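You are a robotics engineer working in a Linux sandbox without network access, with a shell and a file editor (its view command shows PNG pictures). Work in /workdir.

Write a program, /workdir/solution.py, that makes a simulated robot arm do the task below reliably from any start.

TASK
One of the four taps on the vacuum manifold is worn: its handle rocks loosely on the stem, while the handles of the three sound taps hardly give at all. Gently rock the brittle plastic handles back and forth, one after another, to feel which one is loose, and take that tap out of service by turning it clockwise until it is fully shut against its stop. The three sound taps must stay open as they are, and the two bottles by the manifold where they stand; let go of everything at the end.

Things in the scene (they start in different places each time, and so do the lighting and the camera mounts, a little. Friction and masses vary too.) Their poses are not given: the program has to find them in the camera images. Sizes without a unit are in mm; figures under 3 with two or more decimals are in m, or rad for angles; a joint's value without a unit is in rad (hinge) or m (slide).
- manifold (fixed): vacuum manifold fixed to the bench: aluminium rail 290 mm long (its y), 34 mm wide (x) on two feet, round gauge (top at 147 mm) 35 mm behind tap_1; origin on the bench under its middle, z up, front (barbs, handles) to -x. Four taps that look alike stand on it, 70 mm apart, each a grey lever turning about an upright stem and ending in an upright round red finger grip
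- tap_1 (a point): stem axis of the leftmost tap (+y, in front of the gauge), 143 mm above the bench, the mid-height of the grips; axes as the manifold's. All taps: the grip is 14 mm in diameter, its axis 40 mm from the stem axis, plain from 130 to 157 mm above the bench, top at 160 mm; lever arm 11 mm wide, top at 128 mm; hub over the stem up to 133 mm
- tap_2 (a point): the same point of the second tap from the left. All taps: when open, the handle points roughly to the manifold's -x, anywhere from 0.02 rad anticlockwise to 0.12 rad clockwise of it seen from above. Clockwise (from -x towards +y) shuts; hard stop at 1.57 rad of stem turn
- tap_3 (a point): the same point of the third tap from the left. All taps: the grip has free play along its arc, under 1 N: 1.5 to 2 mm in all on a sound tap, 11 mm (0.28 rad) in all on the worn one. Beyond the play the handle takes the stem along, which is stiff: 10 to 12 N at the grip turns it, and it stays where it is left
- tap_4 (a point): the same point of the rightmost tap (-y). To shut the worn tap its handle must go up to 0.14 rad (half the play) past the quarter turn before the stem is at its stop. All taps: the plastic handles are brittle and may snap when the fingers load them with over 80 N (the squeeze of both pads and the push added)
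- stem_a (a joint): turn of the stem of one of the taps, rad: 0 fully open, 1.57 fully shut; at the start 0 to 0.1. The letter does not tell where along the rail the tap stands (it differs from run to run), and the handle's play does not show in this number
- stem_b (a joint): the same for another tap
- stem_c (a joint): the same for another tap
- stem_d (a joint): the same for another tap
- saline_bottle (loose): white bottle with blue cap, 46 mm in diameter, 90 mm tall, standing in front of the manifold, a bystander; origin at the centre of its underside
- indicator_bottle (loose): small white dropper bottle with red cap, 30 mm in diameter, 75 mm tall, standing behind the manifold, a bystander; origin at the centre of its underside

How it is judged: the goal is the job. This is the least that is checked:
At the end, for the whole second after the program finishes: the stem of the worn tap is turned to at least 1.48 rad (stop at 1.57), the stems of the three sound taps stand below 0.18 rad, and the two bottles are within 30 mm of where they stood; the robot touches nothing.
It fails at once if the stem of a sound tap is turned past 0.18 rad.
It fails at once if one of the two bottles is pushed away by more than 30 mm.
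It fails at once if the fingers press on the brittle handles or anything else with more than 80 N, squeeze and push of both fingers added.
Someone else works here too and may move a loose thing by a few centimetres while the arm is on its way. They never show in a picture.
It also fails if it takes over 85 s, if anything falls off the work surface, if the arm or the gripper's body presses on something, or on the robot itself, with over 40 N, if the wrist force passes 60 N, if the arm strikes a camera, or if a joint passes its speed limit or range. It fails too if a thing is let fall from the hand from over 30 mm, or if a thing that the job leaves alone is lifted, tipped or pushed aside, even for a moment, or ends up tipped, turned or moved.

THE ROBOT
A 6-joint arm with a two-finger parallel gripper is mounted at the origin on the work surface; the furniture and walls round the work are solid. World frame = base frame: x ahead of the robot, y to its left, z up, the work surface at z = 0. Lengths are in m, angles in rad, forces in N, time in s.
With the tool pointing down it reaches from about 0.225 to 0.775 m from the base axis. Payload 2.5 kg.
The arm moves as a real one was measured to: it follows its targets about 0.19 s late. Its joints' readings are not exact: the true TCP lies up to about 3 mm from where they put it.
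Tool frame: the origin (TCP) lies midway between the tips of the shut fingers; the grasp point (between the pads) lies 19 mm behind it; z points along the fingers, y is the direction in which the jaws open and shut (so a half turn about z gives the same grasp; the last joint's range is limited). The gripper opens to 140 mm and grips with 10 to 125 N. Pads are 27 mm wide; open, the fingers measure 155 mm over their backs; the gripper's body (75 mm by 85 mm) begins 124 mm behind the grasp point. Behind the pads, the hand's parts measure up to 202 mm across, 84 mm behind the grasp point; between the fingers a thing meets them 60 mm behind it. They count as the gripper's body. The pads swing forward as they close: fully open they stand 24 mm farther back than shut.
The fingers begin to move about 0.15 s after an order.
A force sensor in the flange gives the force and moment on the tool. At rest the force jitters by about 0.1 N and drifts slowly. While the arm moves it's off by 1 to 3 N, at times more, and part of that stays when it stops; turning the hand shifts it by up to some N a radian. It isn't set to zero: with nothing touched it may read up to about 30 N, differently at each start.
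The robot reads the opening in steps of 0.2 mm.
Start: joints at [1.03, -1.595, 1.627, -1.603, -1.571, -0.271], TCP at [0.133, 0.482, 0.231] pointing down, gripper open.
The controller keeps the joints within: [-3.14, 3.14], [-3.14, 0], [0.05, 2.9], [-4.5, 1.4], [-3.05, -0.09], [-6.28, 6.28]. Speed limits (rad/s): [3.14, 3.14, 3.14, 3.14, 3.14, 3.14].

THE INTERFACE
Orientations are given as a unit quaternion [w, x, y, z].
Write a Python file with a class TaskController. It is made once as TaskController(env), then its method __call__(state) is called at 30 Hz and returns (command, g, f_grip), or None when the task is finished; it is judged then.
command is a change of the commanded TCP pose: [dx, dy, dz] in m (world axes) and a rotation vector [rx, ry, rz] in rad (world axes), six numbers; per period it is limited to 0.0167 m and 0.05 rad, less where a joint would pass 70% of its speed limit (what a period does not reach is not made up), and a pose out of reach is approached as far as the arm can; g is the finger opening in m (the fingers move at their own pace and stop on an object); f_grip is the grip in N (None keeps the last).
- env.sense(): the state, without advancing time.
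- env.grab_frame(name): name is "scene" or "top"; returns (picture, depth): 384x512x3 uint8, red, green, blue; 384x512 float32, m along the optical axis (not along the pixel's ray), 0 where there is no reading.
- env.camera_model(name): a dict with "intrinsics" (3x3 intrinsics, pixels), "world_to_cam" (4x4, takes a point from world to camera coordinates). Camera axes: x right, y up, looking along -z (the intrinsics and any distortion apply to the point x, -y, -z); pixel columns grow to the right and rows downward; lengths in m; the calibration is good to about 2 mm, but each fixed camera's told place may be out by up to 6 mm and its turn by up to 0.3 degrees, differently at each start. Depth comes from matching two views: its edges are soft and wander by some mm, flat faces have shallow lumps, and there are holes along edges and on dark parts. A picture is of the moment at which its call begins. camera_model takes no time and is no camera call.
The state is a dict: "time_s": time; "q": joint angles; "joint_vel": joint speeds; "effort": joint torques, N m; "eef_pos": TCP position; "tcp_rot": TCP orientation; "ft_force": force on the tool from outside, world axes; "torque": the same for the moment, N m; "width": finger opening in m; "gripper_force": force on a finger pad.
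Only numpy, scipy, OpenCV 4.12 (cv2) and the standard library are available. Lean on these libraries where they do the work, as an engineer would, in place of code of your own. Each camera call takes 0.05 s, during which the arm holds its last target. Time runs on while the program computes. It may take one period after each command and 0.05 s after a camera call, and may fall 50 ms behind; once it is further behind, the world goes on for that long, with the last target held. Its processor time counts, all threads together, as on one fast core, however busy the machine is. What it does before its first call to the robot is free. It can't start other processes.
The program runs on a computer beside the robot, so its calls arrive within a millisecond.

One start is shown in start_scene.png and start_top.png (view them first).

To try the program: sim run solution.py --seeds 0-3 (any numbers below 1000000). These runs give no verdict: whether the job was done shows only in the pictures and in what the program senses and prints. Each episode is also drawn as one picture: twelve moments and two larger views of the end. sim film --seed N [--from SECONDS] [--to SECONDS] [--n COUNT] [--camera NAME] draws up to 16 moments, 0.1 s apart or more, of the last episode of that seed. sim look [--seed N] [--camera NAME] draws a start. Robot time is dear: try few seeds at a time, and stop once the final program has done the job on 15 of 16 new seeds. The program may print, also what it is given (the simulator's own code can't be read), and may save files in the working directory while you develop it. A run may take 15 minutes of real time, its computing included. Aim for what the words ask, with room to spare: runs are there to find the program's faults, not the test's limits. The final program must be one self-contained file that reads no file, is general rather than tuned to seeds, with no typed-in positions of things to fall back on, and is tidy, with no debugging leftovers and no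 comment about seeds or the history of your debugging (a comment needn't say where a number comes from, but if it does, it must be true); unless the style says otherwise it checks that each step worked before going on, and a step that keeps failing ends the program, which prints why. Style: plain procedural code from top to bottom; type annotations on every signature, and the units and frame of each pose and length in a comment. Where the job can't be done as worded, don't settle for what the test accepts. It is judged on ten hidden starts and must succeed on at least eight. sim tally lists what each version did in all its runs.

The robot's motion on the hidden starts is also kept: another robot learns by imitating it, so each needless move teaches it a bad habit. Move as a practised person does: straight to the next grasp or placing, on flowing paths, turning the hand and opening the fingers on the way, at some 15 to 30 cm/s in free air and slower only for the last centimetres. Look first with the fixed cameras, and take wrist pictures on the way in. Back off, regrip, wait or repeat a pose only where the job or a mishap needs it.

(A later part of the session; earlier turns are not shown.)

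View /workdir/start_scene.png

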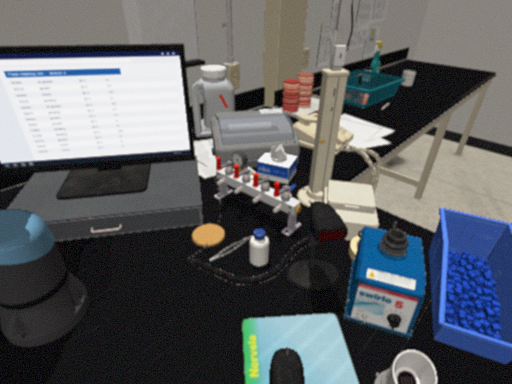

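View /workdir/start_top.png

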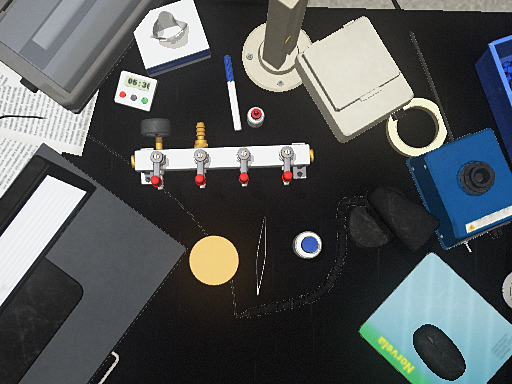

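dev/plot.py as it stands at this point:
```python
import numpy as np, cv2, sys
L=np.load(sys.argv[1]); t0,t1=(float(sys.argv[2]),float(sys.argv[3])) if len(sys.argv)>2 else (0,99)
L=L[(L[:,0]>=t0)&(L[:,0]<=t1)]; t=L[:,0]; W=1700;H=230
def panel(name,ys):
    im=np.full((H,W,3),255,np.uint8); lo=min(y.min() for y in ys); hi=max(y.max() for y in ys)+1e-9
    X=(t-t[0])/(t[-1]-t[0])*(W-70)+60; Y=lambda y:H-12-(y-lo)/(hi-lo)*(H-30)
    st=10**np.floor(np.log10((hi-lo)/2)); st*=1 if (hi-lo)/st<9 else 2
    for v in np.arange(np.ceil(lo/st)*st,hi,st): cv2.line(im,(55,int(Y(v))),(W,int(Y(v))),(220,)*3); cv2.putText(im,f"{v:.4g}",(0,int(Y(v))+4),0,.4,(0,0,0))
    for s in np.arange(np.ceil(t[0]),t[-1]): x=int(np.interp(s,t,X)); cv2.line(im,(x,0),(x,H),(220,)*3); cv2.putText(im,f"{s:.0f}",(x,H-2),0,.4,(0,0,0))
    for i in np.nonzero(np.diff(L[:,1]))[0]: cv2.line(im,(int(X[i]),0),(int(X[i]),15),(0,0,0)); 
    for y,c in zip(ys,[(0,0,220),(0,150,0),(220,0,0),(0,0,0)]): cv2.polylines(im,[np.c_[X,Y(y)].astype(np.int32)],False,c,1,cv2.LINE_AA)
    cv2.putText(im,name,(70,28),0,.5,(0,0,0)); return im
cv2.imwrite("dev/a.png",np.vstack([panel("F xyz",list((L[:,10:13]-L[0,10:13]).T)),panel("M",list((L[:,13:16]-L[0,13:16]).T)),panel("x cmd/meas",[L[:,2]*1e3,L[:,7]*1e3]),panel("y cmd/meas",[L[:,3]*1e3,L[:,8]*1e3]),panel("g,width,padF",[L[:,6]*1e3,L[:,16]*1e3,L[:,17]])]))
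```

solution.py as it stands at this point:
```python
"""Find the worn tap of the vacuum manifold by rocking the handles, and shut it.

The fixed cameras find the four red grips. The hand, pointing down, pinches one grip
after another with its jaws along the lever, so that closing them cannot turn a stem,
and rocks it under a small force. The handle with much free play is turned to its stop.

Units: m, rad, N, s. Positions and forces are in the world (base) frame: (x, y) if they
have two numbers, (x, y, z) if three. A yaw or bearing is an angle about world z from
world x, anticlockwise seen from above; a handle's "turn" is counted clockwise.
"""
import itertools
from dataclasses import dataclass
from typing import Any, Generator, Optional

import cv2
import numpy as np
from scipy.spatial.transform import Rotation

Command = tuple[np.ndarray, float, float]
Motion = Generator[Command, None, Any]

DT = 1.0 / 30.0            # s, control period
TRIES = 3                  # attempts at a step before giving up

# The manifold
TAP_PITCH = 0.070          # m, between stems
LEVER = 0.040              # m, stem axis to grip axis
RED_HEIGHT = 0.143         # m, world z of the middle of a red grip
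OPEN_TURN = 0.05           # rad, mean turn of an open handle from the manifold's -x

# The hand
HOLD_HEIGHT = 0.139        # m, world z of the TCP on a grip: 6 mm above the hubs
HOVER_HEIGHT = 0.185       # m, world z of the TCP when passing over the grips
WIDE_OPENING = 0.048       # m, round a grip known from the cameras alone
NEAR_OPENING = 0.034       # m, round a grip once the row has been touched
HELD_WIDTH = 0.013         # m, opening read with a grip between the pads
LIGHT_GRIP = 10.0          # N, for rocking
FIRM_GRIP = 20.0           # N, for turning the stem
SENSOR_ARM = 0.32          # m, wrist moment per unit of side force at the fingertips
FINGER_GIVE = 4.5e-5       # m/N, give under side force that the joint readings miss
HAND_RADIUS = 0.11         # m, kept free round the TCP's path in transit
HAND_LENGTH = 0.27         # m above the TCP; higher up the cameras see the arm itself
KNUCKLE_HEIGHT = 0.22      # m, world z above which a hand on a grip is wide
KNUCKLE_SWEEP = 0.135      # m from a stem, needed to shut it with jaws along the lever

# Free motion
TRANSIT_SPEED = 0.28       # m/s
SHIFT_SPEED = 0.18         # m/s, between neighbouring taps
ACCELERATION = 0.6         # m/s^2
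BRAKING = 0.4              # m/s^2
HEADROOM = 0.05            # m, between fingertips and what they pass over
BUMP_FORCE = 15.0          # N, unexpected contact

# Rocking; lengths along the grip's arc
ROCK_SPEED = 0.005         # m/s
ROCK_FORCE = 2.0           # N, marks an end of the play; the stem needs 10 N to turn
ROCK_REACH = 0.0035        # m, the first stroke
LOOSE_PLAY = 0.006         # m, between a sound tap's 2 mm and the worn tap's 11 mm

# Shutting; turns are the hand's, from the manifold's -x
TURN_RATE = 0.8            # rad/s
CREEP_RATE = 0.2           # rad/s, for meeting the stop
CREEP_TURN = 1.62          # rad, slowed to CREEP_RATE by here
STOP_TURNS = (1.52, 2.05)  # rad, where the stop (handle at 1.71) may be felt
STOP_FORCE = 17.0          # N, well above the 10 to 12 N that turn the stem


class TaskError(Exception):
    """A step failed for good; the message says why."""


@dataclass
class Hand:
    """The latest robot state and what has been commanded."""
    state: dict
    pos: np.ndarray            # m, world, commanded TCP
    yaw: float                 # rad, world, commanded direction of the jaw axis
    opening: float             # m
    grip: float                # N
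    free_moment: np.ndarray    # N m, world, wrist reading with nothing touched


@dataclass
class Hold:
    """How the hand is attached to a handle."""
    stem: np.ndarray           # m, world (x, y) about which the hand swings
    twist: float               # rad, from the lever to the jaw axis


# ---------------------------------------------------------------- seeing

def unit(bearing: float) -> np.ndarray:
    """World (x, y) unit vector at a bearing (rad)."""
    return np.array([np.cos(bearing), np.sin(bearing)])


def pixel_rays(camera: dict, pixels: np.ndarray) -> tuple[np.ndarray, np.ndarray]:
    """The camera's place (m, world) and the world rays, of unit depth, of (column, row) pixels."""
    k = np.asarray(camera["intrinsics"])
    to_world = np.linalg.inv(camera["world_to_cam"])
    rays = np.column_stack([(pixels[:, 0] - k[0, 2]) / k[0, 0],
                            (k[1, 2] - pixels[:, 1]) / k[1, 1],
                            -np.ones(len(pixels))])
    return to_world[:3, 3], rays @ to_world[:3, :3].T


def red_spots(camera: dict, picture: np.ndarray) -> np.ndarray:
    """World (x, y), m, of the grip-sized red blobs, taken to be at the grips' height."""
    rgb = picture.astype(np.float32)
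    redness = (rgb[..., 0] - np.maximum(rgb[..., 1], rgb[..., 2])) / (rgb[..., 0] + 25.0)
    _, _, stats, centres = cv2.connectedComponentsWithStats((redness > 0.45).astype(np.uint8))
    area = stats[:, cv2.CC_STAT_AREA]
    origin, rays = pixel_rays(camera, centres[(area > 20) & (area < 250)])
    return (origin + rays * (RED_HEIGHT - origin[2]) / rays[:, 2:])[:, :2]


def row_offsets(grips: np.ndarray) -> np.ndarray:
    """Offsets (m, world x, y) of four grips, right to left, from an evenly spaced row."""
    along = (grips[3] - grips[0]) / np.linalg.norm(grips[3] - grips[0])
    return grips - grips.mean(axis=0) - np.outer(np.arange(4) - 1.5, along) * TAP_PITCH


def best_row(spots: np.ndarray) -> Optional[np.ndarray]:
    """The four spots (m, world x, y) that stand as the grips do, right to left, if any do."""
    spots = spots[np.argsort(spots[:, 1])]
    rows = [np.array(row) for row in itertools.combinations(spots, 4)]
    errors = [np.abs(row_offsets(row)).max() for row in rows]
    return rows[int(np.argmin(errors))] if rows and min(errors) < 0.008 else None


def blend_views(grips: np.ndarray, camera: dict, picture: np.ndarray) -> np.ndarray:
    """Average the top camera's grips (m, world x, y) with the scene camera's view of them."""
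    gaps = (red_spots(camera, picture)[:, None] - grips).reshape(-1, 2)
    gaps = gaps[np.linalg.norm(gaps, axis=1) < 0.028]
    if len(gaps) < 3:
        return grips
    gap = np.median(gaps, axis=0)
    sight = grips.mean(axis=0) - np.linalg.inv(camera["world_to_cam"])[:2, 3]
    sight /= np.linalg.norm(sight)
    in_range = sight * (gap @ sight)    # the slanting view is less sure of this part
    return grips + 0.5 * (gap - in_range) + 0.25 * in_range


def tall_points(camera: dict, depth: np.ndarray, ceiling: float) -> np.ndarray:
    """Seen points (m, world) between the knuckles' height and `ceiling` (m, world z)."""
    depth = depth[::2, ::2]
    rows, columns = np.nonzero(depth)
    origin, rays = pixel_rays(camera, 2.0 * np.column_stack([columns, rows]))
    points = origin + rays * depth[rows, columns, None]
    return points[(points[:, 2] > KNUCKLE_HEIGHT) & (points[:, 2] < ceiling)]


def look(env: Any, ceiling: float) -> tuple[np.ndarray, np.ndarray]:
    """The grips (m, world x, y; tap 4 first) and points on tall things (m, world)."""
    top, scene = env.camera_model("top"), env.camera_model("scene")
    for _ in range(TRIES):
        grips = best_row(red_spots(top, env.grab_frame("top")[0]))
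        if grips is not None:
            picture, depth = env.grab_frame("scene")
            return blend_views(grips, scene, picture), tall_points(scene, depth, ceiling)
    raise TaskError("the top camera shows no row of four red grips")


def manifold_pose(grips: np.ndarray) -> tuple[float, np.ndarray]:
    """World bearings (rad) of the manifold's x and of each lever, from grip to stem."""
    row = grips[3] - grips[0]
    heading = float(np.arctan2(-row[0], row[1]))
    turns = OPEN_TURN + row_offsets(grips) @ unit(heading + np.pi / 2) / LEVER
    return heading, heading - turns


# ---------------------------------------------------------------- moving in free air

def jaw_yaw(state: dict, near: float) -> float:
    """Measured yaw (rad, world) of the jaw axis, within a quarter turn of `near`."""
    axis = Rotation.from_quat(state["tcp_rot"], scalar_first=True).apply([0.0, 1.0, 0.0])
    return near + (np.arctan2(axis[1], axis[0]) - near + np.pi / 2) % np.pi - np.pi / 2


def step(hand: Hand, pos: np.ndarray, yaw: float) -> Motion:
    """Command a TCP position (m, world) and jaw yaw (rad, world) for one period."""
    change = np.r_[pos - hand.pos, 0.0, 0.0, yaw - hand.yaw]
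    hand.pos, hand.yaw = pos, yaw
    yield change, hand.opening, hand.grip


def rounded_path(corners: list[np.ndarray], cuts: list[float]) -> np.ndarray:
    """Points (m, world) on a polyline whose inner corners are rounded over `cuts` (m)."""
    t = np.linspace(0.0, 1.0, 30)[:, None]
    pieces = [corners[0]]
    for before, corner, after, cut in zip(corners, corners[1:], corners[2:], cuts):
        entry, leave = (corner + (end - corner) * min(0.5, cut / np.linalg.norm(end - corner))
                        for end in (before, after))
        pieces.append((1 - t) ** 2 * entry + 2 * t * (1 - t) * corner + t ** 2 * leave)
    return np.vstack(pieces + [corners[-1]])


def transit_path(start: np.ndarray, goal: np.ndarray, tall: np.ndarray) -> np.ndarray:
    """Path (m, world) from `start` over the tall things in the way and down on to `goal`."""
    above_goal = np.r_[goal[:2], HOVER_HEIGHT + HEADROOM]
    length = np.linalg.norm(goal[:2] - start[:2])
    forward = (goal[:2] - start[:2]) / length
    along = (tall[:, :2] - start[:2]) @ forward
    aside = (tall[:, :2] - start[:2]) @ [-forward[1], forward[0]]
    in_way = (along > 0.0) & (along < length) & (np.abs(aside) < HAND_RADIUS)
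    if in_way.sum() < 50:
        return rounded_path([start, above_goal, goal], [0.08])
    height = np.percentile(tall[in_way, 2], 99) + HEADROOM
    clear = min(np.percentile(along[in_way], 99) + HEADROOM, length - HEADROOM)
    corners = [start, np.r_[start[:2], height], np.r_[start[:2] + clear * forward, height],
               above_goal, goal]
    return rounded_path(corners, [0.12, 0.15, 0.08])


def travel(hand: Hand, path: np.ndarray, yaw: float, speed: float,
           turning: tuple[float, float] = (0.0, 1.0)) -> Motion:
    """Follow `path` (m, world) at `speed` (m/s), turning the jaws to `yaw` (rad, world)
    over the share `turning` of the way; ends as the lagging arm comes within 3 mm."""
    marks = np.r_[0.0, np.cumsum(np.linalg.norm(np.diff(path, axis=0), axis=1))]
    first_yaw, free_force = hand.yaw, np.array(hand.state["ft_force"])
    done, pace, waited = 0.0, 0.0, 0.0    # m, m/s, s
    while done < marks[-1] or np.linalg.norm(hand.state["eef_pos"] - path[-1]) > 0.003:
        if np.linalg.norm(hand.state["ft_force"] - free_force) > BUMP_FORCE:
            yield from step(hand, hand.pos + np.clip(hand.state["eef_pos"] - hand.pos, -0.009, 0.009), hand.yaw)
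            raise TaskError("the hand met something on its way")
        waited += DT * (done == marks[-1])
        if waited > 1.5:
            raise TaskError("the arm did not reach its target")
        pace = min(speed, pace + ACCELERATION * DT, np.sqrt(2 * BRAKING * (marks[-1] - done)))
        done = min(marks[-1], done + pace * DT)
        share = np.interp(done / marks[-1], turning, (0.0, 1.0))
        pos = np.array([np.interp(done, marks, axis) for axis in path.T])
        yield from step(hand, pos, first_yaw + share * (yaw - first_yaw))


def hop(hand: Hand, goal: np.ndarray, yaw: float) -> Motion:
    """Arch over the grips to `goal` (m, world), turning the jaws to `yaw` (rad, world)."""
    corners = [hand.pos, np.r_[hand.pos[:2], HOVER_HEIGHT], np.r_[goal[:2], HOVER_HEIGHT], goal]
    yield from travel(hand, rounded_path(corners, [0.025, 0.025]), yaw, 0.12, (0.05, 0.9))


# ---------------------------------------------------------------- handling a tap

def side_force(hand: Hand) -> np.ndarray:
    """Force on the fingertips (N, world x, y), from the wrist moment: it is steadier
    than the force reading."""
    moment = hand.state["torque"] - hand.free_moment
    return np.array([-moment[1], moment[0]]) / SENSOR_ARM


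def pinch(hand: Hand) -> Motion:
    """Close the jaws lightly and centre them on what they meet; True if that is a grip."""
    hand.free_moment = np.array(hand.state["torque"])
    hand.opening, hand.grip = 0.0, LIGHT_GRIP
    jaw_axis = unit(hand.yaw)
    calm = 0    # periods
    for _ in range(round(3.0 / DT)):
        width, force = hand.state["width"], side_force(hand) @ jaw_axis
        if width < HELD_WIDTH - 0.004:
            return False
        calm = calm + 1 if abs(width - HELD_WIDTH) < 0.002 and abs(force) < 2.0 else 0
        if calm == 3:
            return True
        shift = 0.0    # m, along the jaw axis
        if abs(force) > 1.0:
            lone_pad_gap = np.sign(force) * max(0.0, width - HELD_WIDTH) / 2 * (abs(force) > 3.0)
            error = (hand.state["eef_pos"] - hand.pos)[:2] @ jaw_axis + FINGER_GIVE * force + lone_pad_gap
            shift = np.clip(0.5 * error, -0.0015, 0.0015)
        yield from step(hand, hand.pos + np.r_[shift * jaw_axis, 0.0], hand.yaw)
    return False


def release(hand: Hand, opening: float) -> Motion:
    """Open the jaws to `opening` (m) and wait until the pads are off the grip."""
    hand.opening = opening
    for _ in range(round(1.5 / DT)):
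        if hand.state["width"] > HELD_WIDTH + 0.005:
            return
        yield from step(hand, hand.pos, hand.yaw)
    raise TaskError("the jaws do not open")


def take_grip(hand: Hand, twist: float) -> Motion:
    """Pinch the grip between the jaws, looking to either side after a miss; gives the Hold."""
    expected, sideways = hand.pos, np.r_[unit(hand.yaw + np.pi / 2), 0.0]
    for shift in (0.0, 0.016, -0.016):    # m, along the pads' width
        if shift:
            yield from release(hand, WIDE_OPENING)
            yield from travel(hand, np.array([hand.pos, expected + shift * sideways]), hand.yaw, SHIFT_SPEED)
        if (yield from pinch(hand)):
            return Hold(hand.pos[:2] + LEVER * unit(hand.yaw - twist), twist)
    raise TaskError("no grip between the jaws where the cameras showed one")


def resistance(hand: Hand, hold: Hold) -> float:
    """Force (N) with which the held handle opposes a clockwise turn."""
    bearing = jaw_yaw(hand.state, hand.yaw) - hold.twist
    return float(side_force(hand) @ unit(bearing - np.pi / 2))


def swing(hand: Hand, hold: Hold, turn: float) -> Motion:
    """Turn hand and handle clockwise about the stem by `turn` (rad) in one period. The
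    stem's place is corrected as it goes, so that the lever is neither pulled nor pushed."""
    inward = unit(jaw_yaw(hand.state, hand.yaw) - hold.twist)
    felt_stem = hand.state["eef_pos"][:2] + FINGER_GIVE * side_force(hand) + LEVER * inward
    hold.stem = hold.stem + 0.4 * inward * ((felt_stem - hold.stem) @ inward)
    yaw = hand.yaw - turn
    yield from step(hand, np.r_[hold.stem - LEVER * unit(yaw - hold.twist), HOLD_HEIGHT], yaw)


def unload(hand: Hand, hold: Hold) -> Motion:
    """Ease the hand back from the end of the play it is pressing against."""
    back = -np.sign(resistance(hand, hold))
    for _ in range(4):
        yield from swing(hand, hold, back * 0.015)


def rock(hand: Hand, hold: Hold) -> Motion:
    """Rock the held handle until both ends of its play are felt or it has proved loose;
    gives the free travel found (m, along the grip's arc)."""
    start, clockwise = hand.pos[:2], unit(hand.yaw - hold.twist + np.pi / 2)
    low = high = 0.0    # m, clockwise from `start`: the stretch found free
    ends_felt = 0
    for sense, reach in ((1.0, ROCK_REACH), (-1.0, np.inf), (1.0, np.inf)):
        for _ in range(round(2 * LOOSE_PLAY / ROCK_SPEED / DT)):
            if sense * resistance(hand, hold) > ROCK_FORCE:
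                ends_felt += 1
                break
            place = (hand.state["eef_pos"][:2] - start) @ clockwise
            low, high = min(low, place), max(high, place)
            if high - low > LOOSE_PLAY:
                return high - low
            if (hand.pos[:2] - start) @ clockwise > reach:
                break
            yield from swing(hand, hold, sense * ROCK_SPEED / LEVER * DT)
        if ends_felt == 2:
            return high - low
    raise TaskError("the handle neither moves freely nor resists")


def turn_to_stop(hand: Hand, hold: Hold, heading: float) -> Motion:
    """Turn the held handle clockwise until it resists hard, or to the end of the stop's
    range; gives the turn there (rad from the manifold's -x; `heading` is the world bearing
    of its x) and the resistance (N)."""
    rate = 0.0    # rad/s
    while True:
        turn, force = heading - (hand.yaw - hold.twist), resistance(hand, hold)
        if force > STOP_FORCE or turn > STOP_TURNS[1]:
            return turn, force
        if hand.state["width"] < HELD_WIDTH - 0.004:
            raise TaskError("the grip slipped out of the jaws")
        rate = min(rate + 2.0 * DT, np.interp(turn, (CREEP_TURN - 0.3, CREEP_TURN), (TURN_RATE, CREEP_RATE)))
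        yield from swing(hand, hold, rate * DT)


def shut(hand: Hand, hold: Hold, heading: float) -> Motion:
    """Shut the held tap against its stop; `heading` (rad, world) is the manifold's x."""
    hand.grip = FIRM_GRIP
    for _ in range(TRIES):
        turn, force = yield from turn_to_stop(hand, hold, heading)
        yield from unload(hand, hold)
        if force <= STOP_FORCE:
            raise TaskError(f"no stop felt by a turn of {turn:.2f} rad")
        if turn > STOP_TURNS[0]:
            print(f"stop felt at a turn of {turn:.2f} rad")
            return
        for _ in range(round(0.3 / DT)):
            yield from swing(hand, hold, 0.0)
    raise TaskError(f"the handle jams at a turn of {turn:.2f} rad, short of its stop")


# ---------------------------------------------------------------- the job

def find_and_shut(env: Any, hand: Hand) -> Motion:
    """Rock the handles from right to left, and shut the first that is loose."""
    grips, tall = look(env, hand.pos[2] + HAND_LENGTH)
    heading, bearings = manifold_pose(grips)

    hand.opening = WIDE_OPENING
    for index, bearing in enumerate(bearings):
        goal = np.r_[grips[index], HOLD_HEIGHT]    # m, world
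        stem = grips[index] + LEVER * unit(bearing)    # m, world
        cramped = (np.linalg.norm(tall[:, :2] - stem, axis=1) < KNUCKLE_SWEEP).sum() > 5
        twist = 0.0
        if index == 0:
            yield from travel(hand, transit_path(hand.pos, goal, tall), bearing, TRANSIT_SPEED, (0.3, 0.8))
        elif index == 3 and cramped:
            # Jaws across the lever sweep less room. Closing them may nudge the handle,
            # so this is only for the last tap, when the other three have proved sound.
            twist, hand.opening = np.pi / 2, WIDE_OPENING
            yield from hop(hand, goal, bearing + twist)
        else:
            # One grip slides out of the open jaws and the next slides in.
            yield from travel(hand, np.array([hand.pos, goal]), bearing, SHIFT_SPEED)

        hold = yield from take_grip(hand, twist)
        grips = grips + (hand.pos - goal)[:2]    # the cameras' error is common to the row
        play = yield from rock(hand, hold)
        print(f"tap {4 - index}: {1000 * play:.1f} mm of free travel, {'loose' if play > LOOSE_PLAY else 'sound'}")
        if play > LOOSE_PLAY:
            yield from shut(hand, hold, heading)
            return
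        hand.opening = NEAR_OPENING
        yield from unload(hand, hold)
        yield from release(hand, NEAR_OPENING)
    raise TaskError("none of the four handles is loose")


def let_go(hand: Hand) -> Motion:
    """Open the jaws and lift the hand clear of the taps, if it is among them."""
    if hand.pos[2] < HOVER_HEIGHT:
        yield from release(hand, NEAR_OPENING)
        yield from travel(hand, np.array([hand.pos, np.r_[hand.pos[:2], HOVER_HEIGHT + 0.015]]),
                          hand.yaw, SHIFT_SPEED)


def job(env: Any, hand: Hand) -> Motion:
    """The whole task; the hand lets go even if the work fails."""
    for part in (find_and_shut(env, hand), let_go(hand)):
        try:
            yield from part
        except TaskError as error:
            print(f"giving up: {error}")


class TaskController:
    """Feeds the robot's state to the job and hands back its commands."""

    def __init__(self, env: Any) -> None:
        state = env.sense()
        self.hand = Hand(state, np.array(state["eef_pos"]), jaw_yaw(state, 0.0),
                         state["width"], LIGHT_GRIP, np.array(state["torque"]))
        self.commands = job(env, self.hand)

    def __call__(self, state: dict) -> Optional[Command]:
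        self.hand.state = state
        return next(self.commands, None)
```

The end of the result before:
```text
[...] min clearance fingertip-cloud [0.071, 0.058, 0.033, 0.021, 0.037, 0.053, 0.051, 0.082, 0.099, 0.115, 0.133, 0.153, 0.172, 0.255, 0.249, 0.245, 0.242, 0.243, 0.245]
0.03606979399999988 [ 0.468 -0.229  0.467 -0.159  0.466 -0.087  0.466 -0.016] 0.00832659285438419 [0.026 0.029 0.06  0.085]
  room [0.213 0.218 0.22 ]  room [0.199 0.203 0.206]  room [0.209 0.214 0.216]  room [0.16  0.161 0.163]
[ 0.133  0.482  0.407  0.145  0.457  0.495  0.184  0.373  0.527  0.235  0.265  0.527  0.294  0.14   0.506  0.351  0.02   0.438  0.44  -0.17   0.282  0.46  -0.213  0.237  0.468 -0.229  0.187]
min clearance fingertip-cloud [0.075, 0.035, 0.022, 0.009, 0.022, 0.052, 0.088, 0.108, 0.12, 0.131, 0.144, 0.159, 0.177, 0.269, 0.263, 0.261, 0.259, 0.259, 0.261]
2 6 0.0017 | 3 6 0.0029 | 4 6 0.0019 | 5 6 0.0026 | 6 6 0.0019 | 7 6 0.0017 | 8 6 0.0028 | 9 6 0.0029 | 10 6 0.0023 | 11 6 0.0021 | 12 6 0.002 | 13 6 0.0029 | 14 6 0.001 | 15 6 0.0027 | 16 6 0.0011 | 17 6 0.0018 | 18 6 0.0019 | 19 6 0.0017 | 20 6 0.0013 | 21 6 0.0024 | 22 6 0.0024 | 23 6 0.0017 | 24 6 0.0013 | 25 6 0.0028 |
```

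```bash
cd /workdir; cat > dev/wrap.py <<'E'

# ---- dev wrapper
import glob as _g
_Base=TaskController
_pinch=pinch
def pinch(hand):
    p0=hand.pos.copy(); ax=unit(hand.yaw); best=(0,0)
    gen=_pinch(hand); t0=hand.state["time_s"]
    while True:
        try: c=next(gen)
        except StopIteration as e:
            print(f"   pinch {e.value} t={t0:.1f}+{hand.state['time_s']-t0:.2f} shift {1e3*(hand.pos-p0)[:2]@ax:.1f} peakF {best[0]:.1f} lateral {best[1]:.1f} w {hand.state['width']*1e3:.1f}"); return e.value
        f=side_force(hand)@ax
        if abs(f)>abs(best[0]): best=(f,-1e3*(hand.state["torque"]-hand.free_moment)[2]/f)
        yield c
_blend=blend_views
def blend_views(g,c,p):
    r=_blend(g,c,p); print("   blend shift",((r-g)[0]*1e3).round(1),"tap1",r[3].round(3)); return r
class TaskController(_Base):
    def __init__(s,env):
        s.env=env; s.cam=env.camera_model("top"); s.g0=best_row(red_spots(s.cam,env.grab_frame("top")[0]))
        super().__init__(env); s.log=[]; s.commands=itertools.chain(s.commands,s.after())
    def after(s):
        h=s.hand; L=np.array(s.log); F=np.linalg.norm(L[:,10:13]-L[0,10:13],axis=1)
        print(f"   done t={h.state['time_s']:.1f} max load {np.max(2*L[:,17]+F):.1f} max pad {L[:,17].max():.1f}")
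        np.save(f"/workdir/dev/log{len(_g.glob('/workdir/dev/log*.npy'))}.npy",L)
        yield from travel(h,rounded_path([h.pos,np.r_[h.pos[:2],.25],np.array([.3,-.1,.25])],[.03]),h.yaw,.3)
        sp=red_spots(s.cam,s.env.grab_frame("top")[0]); hd,b=manifold_pose(s.g0); o=[]
        for g,bb in zip(s.g0,b):
            st=g+LEVER*unit(bb); d=st-sp[np.argmin(np.linalg.norm(sp-st-.02*unit(hd+2.3),axis=1))]
            o.append(f"{hd-bb:.3f}->{hd-np.arctan2(d[1],d[0]):.3f}(r{np.linalg.norm(d)*1e3:.0f})")
        print("   handles 4..1:",*o)
    def __call__(s,st):
        h=s.hand
        s.log.append([st["time_s"],h.grip,*h.pos,h.yaw,h.opening,*st["eef_pos"],*st["ft_force"],*st["torque"],st["width"],st["gripper_force"],*st["tcp_rot"]])
        return super().__call__(st)
E
cat solution.py dev/wrap.py > dev/w.py; sim run dev/w.py --seeds 0-2;  python3 dev/plot.py dev/log2.npy 4 99
```

View /workdir/dev/a.png

```text
seed 0: ran (15.97 s)
  peaks (forces smoothed over 0.04 s; joint_speed as a share of its limit): {'wrist_N': 22.26, 'joint_speed': 0.32}
  printed:
       blend shift [0.1 0.2] tap1 [ 0.51  -0.007]
       pinch True t=5.0+0.80 shift -3.0 peakF -20.6 lateral -1.9 w 12.9
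    tap 4: 6.2 mm of free travel, loose
    stop felt at a turn of 1.86 rad
       done t=12.9 max load 71.4 max pad 27.8
       handles 4..1: 0.044->1.708(r41) 0.042->0.043(r40) 0.060->0.063(r40) 0.053->0.055(r40)
seed 1: ran (20.67 s)
  peaks (forces smoothed over 0.04 s; joint_speed as a share of its limit): {'wrist_N': 20.73, 'joint_speed': 0.31}
  printed:
       blend shift [ 2.9 -4.8] tap1 [0.477 0.039]
       pinch True t=4.8+0.63 shift 1.1 peakF 14.7 lateral -3.8 w 12.5
    tap 4: 2.4 mm of free travel, sound
       pinch True t=7.8+0.33 shift 0.0 peakF -0.4 lateral -15.8 w 12.5
    tap 3: 2.3 mm of free travel, sound
       pinch True t=10.3+0.37 shift -0.2 peakF -2.1 lateral -4.5 w 12.5
    tap 2: 6.2 mm of free travel, loose
    stop felt at a turn of 1.82 rad
       done t=17.6 max load 76.0 max pad 24.2
       handles 4..1: 0.063->0.037(r40) 0.052->0.014(r40) 0.086->1.706(r39) -0.001->-0.001(r40)
seed 2: ran (15.63 s)
  peaks (forces smoothed over 0.04 s; joint_speed as a share of its limit): {'wrist_N': 23.17, 'joint_speed': 0.31}
  printed:
       blend shift [-3.7  1.1] tap1 [ 0.488 -0.003]
       pinch True t=4.9+0.63 shift -0.6 peakF -7.1 lateral -2.6 w 12.5
    tap 4: 6.0 mm of free travel, loose
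    stop felt at a turn of 1.86 rad
       done t=12.7 max load 75.5 max pad 24.9
       handles 4..1: 0.042->1.704(r41) 0.044->0.044(r40) 0.058->0.058(r40) 0.057->0.061(r40)
seed 0 drawn, picture: /workdir/pics/film_8_0.png
seed 1 drawn, picture: /workdir/pics/film_8_1.png
seed 2 drawn, picture: /workdir/pics/film_8_2.png
3 run
```

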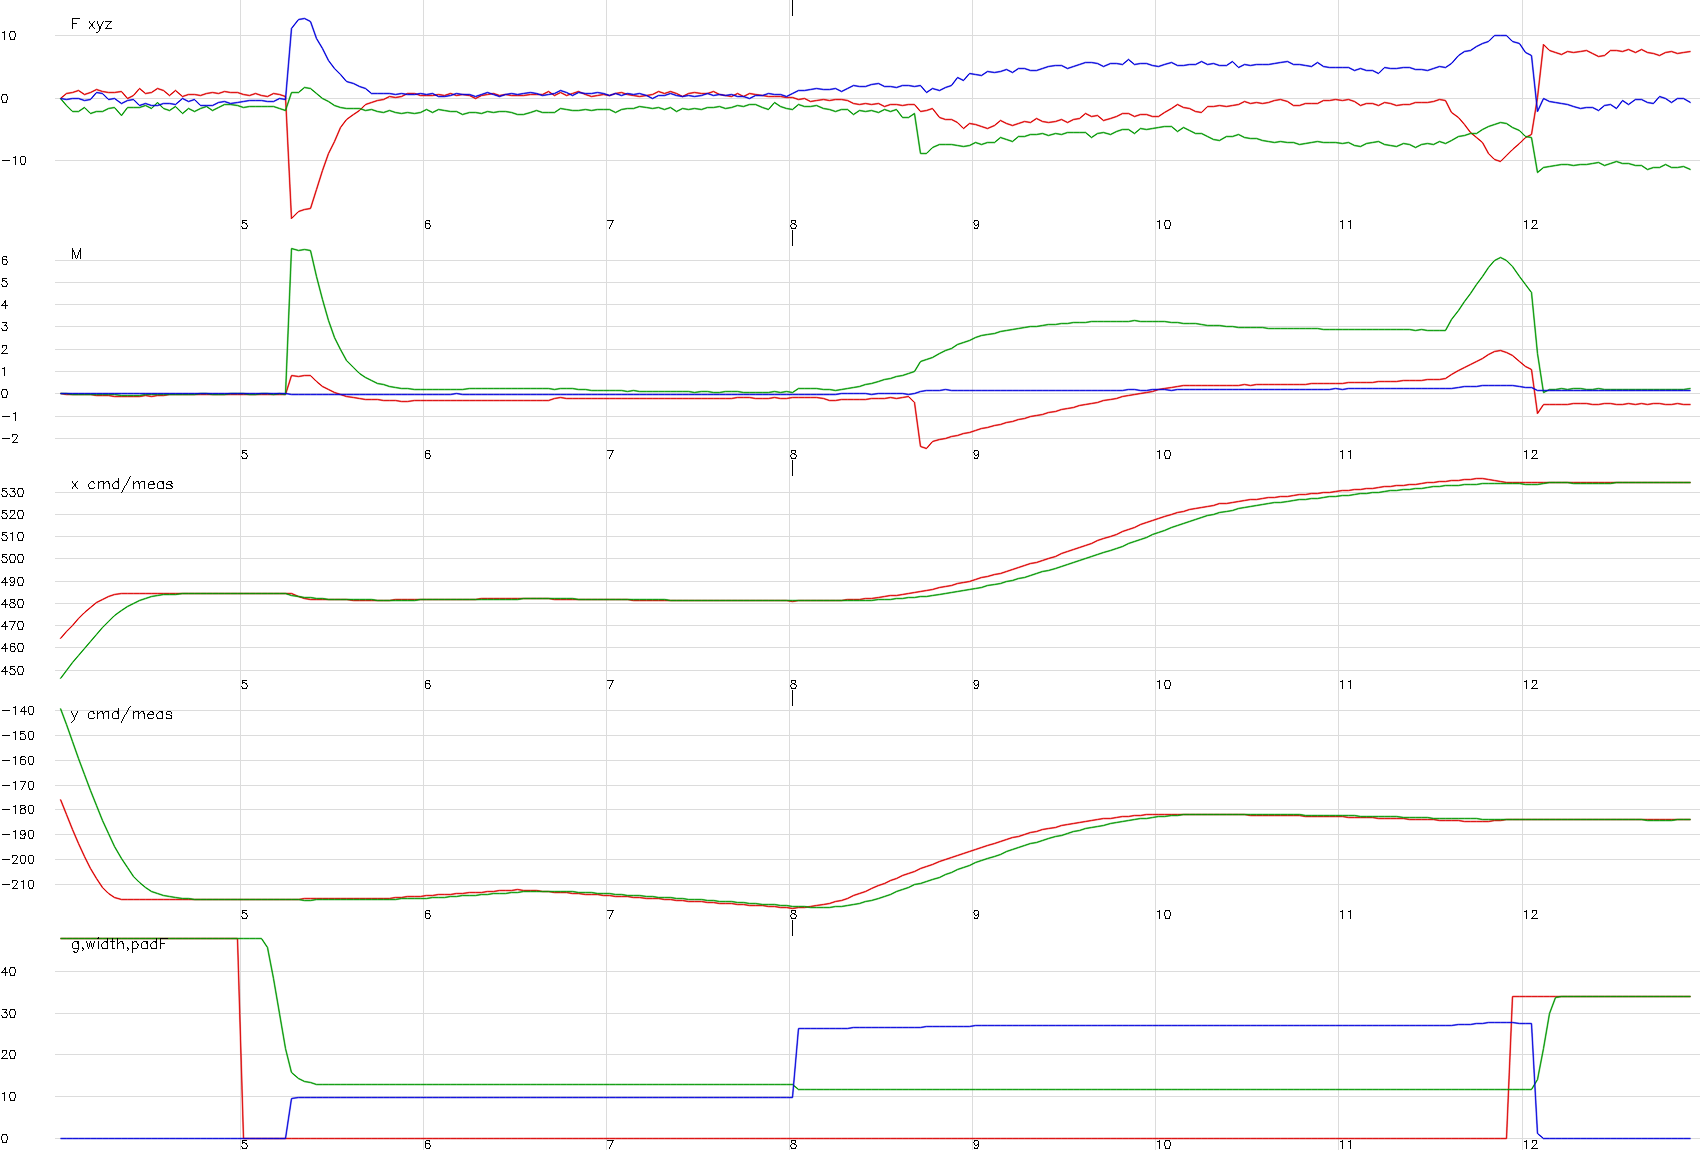

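```bash
cd /workdir; cat > dev/r.py <<'E'
import numpy as np,sys
from scipy.spatial.transform import Rotation as R
np.set_printoptions(precision=2,suppress=True,linewidth=200)
for f in sys.argv[1:]:
    L=np.load(f); print(f)
    y=R.from_quat(L[:,18:22],scalar_first=True).apply([0,1,0]); yaw=np.unwrap(np.arctan2(y[:,1],y[:,0]))
    cl=np.nonzero((L[1:,6]==0)&(L[:-1,6]>0))[0]
    for i in cl:
        j=i+1+np.argmax(L[i+1:,6]>0)+6; M=L[i:j,13:16]-L[i,13:16]; F=np.c_[-M[:,1],M[:,0]]/.32; b=yaw[i:j]
        res=F[:,0]*np.sin(b)-F[:,1]*np.cos(b); rad=F[:,0]*np.cos(b)+F[:,1]*np.sin(b)
        if np.ptp(b)<.5: print(" sound: res",res.min().round(1),res.max().round(1),"rad after",np.abs(rad[25:]).max().round(1),"dur",(j-i)/30)
        else:
            k=np.argmax(L[i:j,1]>10); print(" worn rock res",res[20:k].min().round(1),res[20:k].max().round(1))
            print("  turn",(b[0]-b)[k::5]); print("  res ",res[k::5]); print("  rad ",rad[k::5]); print("  Mz  ",M[k::5,2]); print("  pad ",L[i:j,17][k::5])
    n=cl[0]; print(" transit dM",np.abs(L[:n,13:15]-L[0,13:15]).max()/.32,"dFz",np.abs(L[:n,12]-L[0,12]).max(), "maxdt",np.diff(L[:,0])[1:].max())
E
python3 dev/r.py dev/log[123].npy
```

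```bash
cd /workdir; sim film --seed 1 --from 0 --to 5 --n 16 --camera scene
```

```text
dev/log1.npy
 worn rock res -0.4 0.2
  turn [-0.07 -0.08 -0.04  0.05  0.18  0.31  0.44  0.58  0.71  0.84  0.98  1.11  1.24  1.36  1.45  1.52  1.57  1.6   1.64  1.67  1.7   1.74  1.77  1.8   1.78]
  res  [-0.25  0.15 -0.03 -0.1   6.67  6.56  6.49  6.48  6.44  6.4   6.4   6.38  6.36  6.25  6.12  6.01  6.01  5.94  5.95  5.93  5.94  9.44 15.65 20.48 15.29]
  rad  [-1.29 -0.83 -0.28 -0.05  0.88  0.3  -0.44 -0.82 -1.04 -1.14 -1.18 -1.12 -1.03 -0.81 -0.68 -0.69 -0.76 -0.86 -0.85 -0.83 -0.76 -0.86 -0.68 -0.39 -0.48]
  Mz   [0.01 0.03 0.03 0.01 0.12 0.19 0.18 0.2  0.21 0.19 0.2  0.2  0.21 0.22 0.23 0.23 0.23 0.23 0.25 0.26 0.24 0.3  0.33 0.27 0.19]
  pad  [23.36 23.34 23.32 23.29 23.26 23.38 23.45 23.5  23.54 23.57 23.6  23.62 23.63 23.64 23.64 23.65 23.65 23.65 23.65 23.66 23.67 23.89 24.4  24.86 24.46]
 transit dM 0.5725220195951644 dFz 1.875332349970055 maxdt 0.03340000000000032
dev/log2.npy
 worn rock res 0.5 1.0
  turn [-0.08 -0.08 -0.04  0.05  0.17  0.31  0.44  0.57  0.71  0.84  0.97  1.11  1.24  1.36  1.45  1.52  1.56  1.6   1.63  1.67  1.7   1.73  1.77  1.8   1.77]
  res  [ 0.47  0.89  0.81  0.9   8.38  8.17  8.55  8.85  9.11  9.41  9.6   9.8   9.84  9.77  9.53  9.38  9.28  9.24  9.19  9.19  9.19  9.14 14.68 20.03 14.6 ]
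  rad  [-0.77 -0.5  -0.96 -2.07 -1.85 -3.08 -4.   -4.21 -4.13 -3.91 -3.52 -3.08 -2.63 -1.77 -0.91 -0.37  0.03  0.25  0.42  0.59  0.68  0.81  0.98  1.44  1.81]
  Mz   [-0.04 -0.02 -0.01 -0.01  0.1   0.15  0.16  0.16  0.14  0.16  0.16  0.17  0.17  0.18  0.2   0.2   0.2   0.2   0.21  0.22  0.22  0.22  0.31  0.38  0.27]
  pad  [26.39 26.38 26.42 26.47 26.61 26.81 26.91 26.95 26.98 27.   27.01 27.01 27.   26.98 26.96 26.94 26.93 26.92 26.92 26.92 26.92 26.93 27.36 27.81 27.39]
 transit dM 0.3894307942862586 dFz 2.3374674149142187 maxdt 0.03340000000000032
dev/log3.npy
 sound: res -3.8 4.3 rad after 1.7 dur 2.1666666666666665
 sound: res -3.7 3.9 rad after 1.0 dur 1.6666666666666667
 worn rock res 0.4 0.8
  turn [-0.07 -0.08 -0.04  0.05  0.18  0.31  0.44  0.57  0.71  0.84  0.97  1.11  1.24  1.35  1.43  1.49  1.53  1.57  1.6   1.64  1.67  1.7   1.71  1.69]
  res  [ 0.43  0.87  0.71  0.74  9.13  7.89  8.01  8.13  8.25  8.39  8.48  8.58  8.57  8.45  8.4   8.35  8.25  8.27  8.24  8.24 11.51 17.45 18.85  0.02]
  rad  [-0.81 -0.46 -0.15 -0.1  -0.12 -0.74 -1.08 -1.25 -1.25 -1.17 -1.03 -0.78 -0.51 -0.18  0.04  0.1   0.14  0.15  0.17  0.24  0.17  0.5   0.76 -0.48]
  Mz   [-0.02  0.01 -0.01 -0.02  0.12  0.09  0.07  0.04  0.02  0.01 -0.01 -0.03 -0.04 -0.05 -0.02 -0.03 -0.03 -0.03 -0.03 -0.03  0.04  0.05  0.02 -0.15]
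  pad  [23.01 22.99 22.97 22.96 23.   23.08 23.14 23.18 23.21 23.24 23.26 23.28 23.29 23.3  23.3  23.3  23.3  23.31 23.31 23.31 23.5  23.95 24.14  0.  ]
 transit dM 0.3685986087146121 dFz 2.708700402784319 maxdt 0.03340000000000032
```

```text
picture: /workdir/pics/part_0_1.png
```

View /workdir/pics/part_0_1.png

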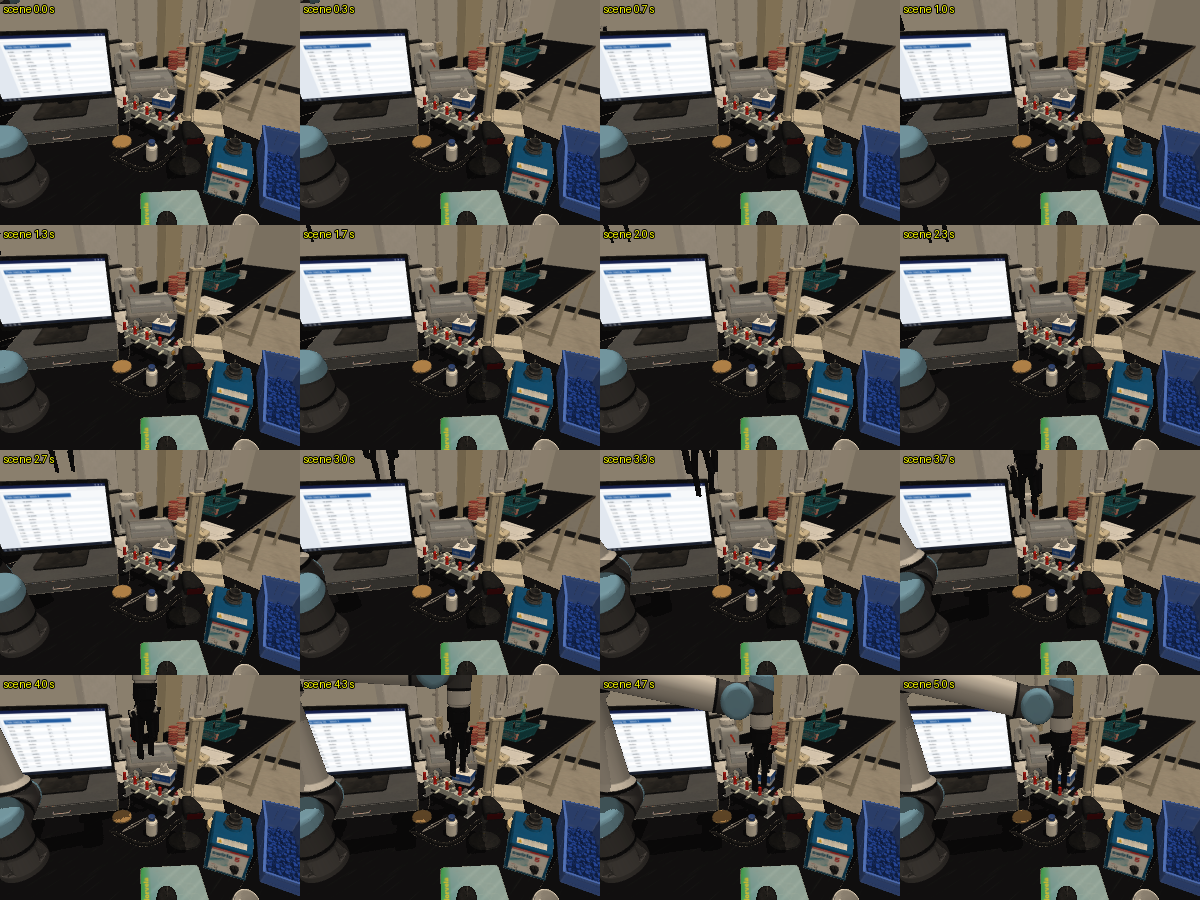

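```bash
cd /workdir; python3 - <<'E'
s=open('solution.py').read()
def rep(a,b):
    global s
    assert s.count(a)==1,a
    s=s.replace(a,b)
rep("FIRM_GRIP = 20.0 ","FIRM_GRIP = 15.0 ")
rep("ROCK_FORCE = 2.0 ","ROCK_FORCE = 3.0 ")
rep("BUMP_FORCE = 15.0 ","BUMP_FORCE = 12.0 ")
rep(s[s.index("# Shutting;"):s.index("class TaskError")],'''# Shutting; turns count from where the play is taken up and the stem starts to move
TURN_RATE = 0.8            # rad/s
CREEP_RATE = 0.2           # rad/s, for meeting the stop
SLOWING_TURNS = (1.2, 1.48)    # rad, from TURN_RATE down to CREEP_RATE
STOP_TURNS = (1.43, 1.85)  # rad, where the stop may be felt: 1.47 to 1.57, plus give
DRAG_FORCES = (4.0, 12.0)  # N, the least that shows the stem moving, the most it needs
STOP_RISE = 5.0            # N above the drag, marks the stop


''')
rep(s[s.index("def turn_to_stop"):s.index("# ---------------------------------------------------------------- the job")],'''def shut(hand: Hand, hold: Hold) -> Motion:
    """Turn the held handle clockwise until its stem is felt to be against the stop."""
    hand.grip = FIRM_GRIP
    first_yaw = hand.yaw    # rad, world; follows the hand until the play is taken up
    limit_yaw = hand.yaw - STOP_TURNS[1] - 0.35    # rad, world; allows for the whole play
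    drags: list[float] = []    # N, while the stem turns
    rate, jams = 0.0, 0    # rad/s, count
    while hand.yaw > max(limit_yaw, first_yaw - STOP_TURNS[1]):
        if hand.state["width"] < HELD_WIDTH - 0.004:
            raise TaskError("the grip slipped out of the jaws")
        yaw, force = jaw_yaw(hand.state, hand.yaw), resistance(hand, hold)
        if drags or force > DRAG_FORCES[0]:
            drags.append(force)
        else:
            first_yaw = yaw
        turn = first_yaw - yaw
        if force > STOP_RISE + (np.median(drags) if turn > 0.5 else DRAG_FORCES[1]):
            yield from unload(hand, hold, 0.1)
            if turn > STOP_TURNS[0]:
                print(f"shut: stop felt after a turn of {turn:.2f} rad")
                return
            rate, jams = 0.0, jams + 1
            if jams == TRIES:
                raise TaskError(f"the handle jams after {turn:.2f} rad, short of its stop")
            for _ in range(round(0.3 / DT)):
                yield from swing(hand, hold, 0.0)
        rate = min(rate + 2.0 * DT, np.interp(first_yaw - hand.yaw, SLOWING_TURNS, (TURN_RATE, CREEP_RATE)))
        yield from swing(hand, hold, rate * DT)
    yield from unload(hand, hold, 0.1)
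    raise TaskError("no stop felt where it should be; the handle may have slipped")


''')
rep('''def unload(hand: Hand, hold: Hold) -> Motion:
    """Ease the hand back from the end of the play it is pressing against."""''','''def unload(hand: Hand, hold: Hold, turn: float) -> Motion:
    """Ease the hand back by `turn` (rad) from the end of the play it is pressing against."""''')
rep("back * 0.015)","back * turn / 4)")
rep("yield from unload(hand, hold)\n","yield from unload(hand, hold, 0.04)\n")
rep("shut(hand, hold, heading)","shut(hand, hold)")
rep("heading, bearings = manifold_pose(grips)","bearings = lever_bearings(grips)")
rep('''def manifold_pose(grips: np.ndarray) -> tuple[float, np.ndarray]:
    """World bearings (rad) of the manifold's x and of each lever, from grip to stem."""''','''def lever_bearings(grips: np.ndarray) -> np.ndarray:
    """Bearing (rad, world) of each lever, from its grip (m, world x, y) to its stem."""''')
rep("heading = float(np.arctan2(-row[0], row[1]))","heading = np.arctan2(-row[0], row[1])    # rad, world, of the manifold's x")
rep("return heading, heading - turns","return heading - turns")
# side_force is needed by the bump guard, so it moves up
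sf=s[s.index("def side_force"):s.index("def pinch")]
rep(sf,""); rep("def step(",sf+"def step(")
rep('''first_yaw, free_force = hand.yaw, np.array(hand.state["ft_force"])
''','''first_yaw, free_lift = hand.yaw, hand.state["ft_force"][2]    # rad, N
    hand.free_moment = np.array(hand.state["torque"])
''')
rep('''        if np.linalg.norm(hand.state["ft_force"] - free_force) > BUMP_FORCE:
            yield from step(hand, hand.pos + np.clip(hand.state["eef_pos"] - hand.pos, -0.009, 0.009), hand.yaw)
''','''        if np.linalg.norm([*side_force(hand), hand.state["ft_force"][2] - free_lift]) > BUMP_FORCE:
            yield from retract(hand, hand.state["eef_pos"])
''')
rep("def rounded_path(",'''def retract(hand: Hand, pos: np.ndarray) -> Motion:
    """Take the commanded TCP, which runs ahead of the arm, quickly back to `pos` (m, world)."""
    for point in np.linspace(hand.pos, pos, 7)[1:]:
        yield from step(hand, point, hand.yaw)


def rounded_path(''')
rep("moving in free air","moving")
open('solution.py','w').write(s)
w=open('dev/wrap.py').read().replace("hd,b=manifold_pose(s.g0)","b=lever_bearings(s.g0); r=s.g0[3]-s.g0[0]; hd=np.arctan2(-r[0],r[1])").replace("F=np.linalg.norm(L[:,10:13]-L[0,10:13],axis=1)","F=np.hypot(np.linalg.norm(L[:,13:15]-L[0,13:15],axis=1)/.32,L[:,12]-L[0,12])")
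open('dev/wrap.py','w').write(w)
E
(cat solution.py dev/wrap.py; echo "FIRM_GRIP=10.01") > dev/w.py; sim run dev/w.py --seeds 7,8,12; python3 dev/r.py dev/log[456].npy
```

```text
seed 7: ran (24.23 s)
  peaks (forces smoothed over 0.04 s; joint_speed as a share of its limit): {'wrist_N': 22.01, 'joint_speed': 0.45}
  printed:
       blend shift [-1.4 -0.6] tap1 [0.5   0.038]
       pinch True t=4.8+0.57 shift -0.4 peakF -4.3 lateral -1.3 w 12.5
    tap 4: 2.5 mm of free travel, sound
       pinch True t=7.9+0.33 shift 0.2 peakF 1.6 lateral 9.5 w 12.5
    tap 3: 2.6 mm of free travel, sound
       pinch True t=10.7+0.33 shift 0.0 peakF -0.7 lateral -29.8 w 12.5
    tap 2: 2.6 mm of free travel, sound
       pinch True t=14.3+0.37 shift 0.0 peakF 0.6 lateral 9.7 w 12.5
    tap 1: 6.1 mm of free travel, loose
    shut: stop felt after a turn of 1.61 rad
       done t=21.0 max load 55.4 max pad 15.7
       handles 4..1: 0.042->0.020(r40) 0.083->0.057(r40) 0.083->0.080(r40) -0.008->1.715(r40)
seed 8: ran (14.87 s)
  peaks (forces smoothed over 0.04 s; joint_speed as a share of its limit): {'wrist_N': 19.01, 'joint_speed': 0.31}
  printed:
       blend shift [ 1.5 -0.2] tap1 [0.475 0.039]
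       pinch True t=4.8+0.63 shift -0.6 peakF -7.6 lateral 1.6 w 12.5
    tap 4: 6.1 mm of free travel, loose
    shut: stop felt after a turn of 1.54 rad
       done t=11.9 max load 49.3 max pad 14.4
       handles 4..1: 0.090->1.712(r41) 0.067->0.062(r40) 0.051->0.050(r40) -0.007->-0.008(r40)
seed 12: ran (15.07 s)
  peaks (forces smoothed over 0.04 s; joint_speed as a share of its limit): {'wrist_N': 19.31, 'joint_speed': 0.31}
  printed:
       blend shift [0. 0.] tap1 [0.485 0.048]
       pinch True t=4.8+0.63 shift 1.0 peakF 14.2 lateral -6.4 w 12.5
    tap 4: 6.0 mm of free travel, loose
    shut: stop felt after a turn of 1.59 rad
       done t=12.1 max load 53.4 max pad 15.9
       handles 4..1: 0.063->1.711(r40) 0.037->0.036(r40) 0.095->0.094(r40) 0.005->0.005(r40)
seed 7 drawn, picture: /workdir/pics/film_11_7.png
seed 8 drawn, picture: /workdir/pics/film_11_8.png
seed 12 drawn, picture: /workdir/pics/film_11_12.png
3 run
dev/log4.npy
 worn rock res -0.5 -0.0
  turn [-0.07 -0.08 -0.04  0.05  0.18  0.31  0.44  0.58  0.71  0.84  0.98  1.11  1.24  1.37  1.48  1.55  1.61  1.65  1.68  1.71  1.75  1.75  1.7 ]
  res  [-0.47 -0.05 -0.2  -0.18  5.28  9.87 10.05 10.32 10.57 10.8  11.03 11.2  11.37 11.44 11.35 11.36 11.36 11.31 11.37 11.33 16.98 15.89  0.85]
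  rad  [-1.51 -1.02  0.19  1.42  2.81  3.57  1.9   1.13  0.89  0.87  0.98  1.22  1.53  1.93  2.17  2.01  1.76  1.5   1.48  1.46  1.85  1.54  0.72]
  Mz   [0.01 0.01 0.04 0.08 0.17 0.21 0.27 0.36 0.44 0.54 0.65 0.78 0.9  1.02 1.12 1.18 1.21 1.25 1.28 1.31 1.37 1.33 1.28]
  pad  [14.92 14.89 14.82 14.76 14.67 14.7  14.83 14.91 14.97 15.03 15.08 15.12 15.16 15.19 15.22 15.25 15.26 15.27 15.28 15.29 15.63 15.66  0.  ]
 transit dM 0.32419306066685316 dFz 1.7270078837712104 maxdt 0.03340000000000032
dev/log5.npy
 worn rock res -0.4 0.2
  turn [-0.08 -0.09 -0.05  0.05  0.17  0.3   0.44  0.57  0.7   0.83  0.97  1.1   1.23  1.37  1.48  1.56  1.62  1.66  1.69  1.72  1.69]
  res  [-0.18  0.25  0.02 -0.01  2.75  9.08  9.31  9.6   9.82 10.14 10.33 10.54 10.72 10.76 10.6  10.47 10.24 10.17 12.6  18.36  9.67]
  rad  [ 0.33  0.06 -1.64 -4.41 -6.38 -7.   -8.53 -9.02 -9.02 -8.85 -8.49 -7.99 -7.5  -6.87 -5.72 -4.44 -3.38 -2.67 -2.41 -2.09 -0.32]
  Mz   [ 0.    0.01  0.02  0.02  0.04  0.09  0.06  0.05  0.03  0.01 -0.01 -0.02 -0.03 -0.03 -0.04 -0.04 -0.03 -0.05 -0.01 -0.03 -0.16]
  pad  [13.61 13.62 13.71 13.85 13.96 13.92 14.07 14.15 14.18 14.2  14.2  14.19 14.18 14.15 14.1  14.05 14.   13.97 14.05 14.38 13.89]
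 transit dM 0.4783731347018585 dFz 2.060152072986847 maxdt 0.03340000000000032
dev/log6.npy
 sound: res -4.6 5.0 rad after 0.9 dur 2.2666666666666666
 sound: res -5.0 5.2 rad after 0.4 dur 1.9666666666666666
 sound: res -5.1 5.3 rad after 0.7 dur 2.1333333333333333
 worn rock res -4.5 -3.8
  turn [-0.08 -0.09 -0.05  0.05  0.17  0.3   0.44  0.57  0.7   0.83  0.97  1.1   1.23  1.37  1.5   1.62  1.71  1.77  1.82  1.79]
  res  [-3.86 -4.14 -4.72 -6.35 -7.13 -5.82 -7.59 -7.84 -7.2  -6.42 -5.62 -4.81 -4.07 -3.44 -2.89 -2.2  -1.39 -1.15  1.62 -0.85]
  rad  [ -0.28   0.53  -0.72  -1.2   -1.71 -11.03 -11.81 -12.39 -12.64 -12.85 -12.98 -12.99 -13.06 -13.03 -13.04 -12.8  -12.38 -12.14 -20.95 -13.51]
  Mz   [-0.03 -0.04  0.    0.   -0.01  0.08  0.07  0.04  0.02 -0.   -0.02 -0.06 -0.08 -0.12 -0.15 -0.18 -0.2  -0.22 -0.13 -0.26]
  pad  [14.88 14.9  14.94 15.03 15.08 15.15 15.3  15.37 15.37 15.36 15.35 15.33 15.3  15.28 15.25 15.22 15.18 15.17 15.63 15.21]
 transit dM 0.33647437676306585 dFz 2.1014455149028315 maxdt 0.03340000000000032
```

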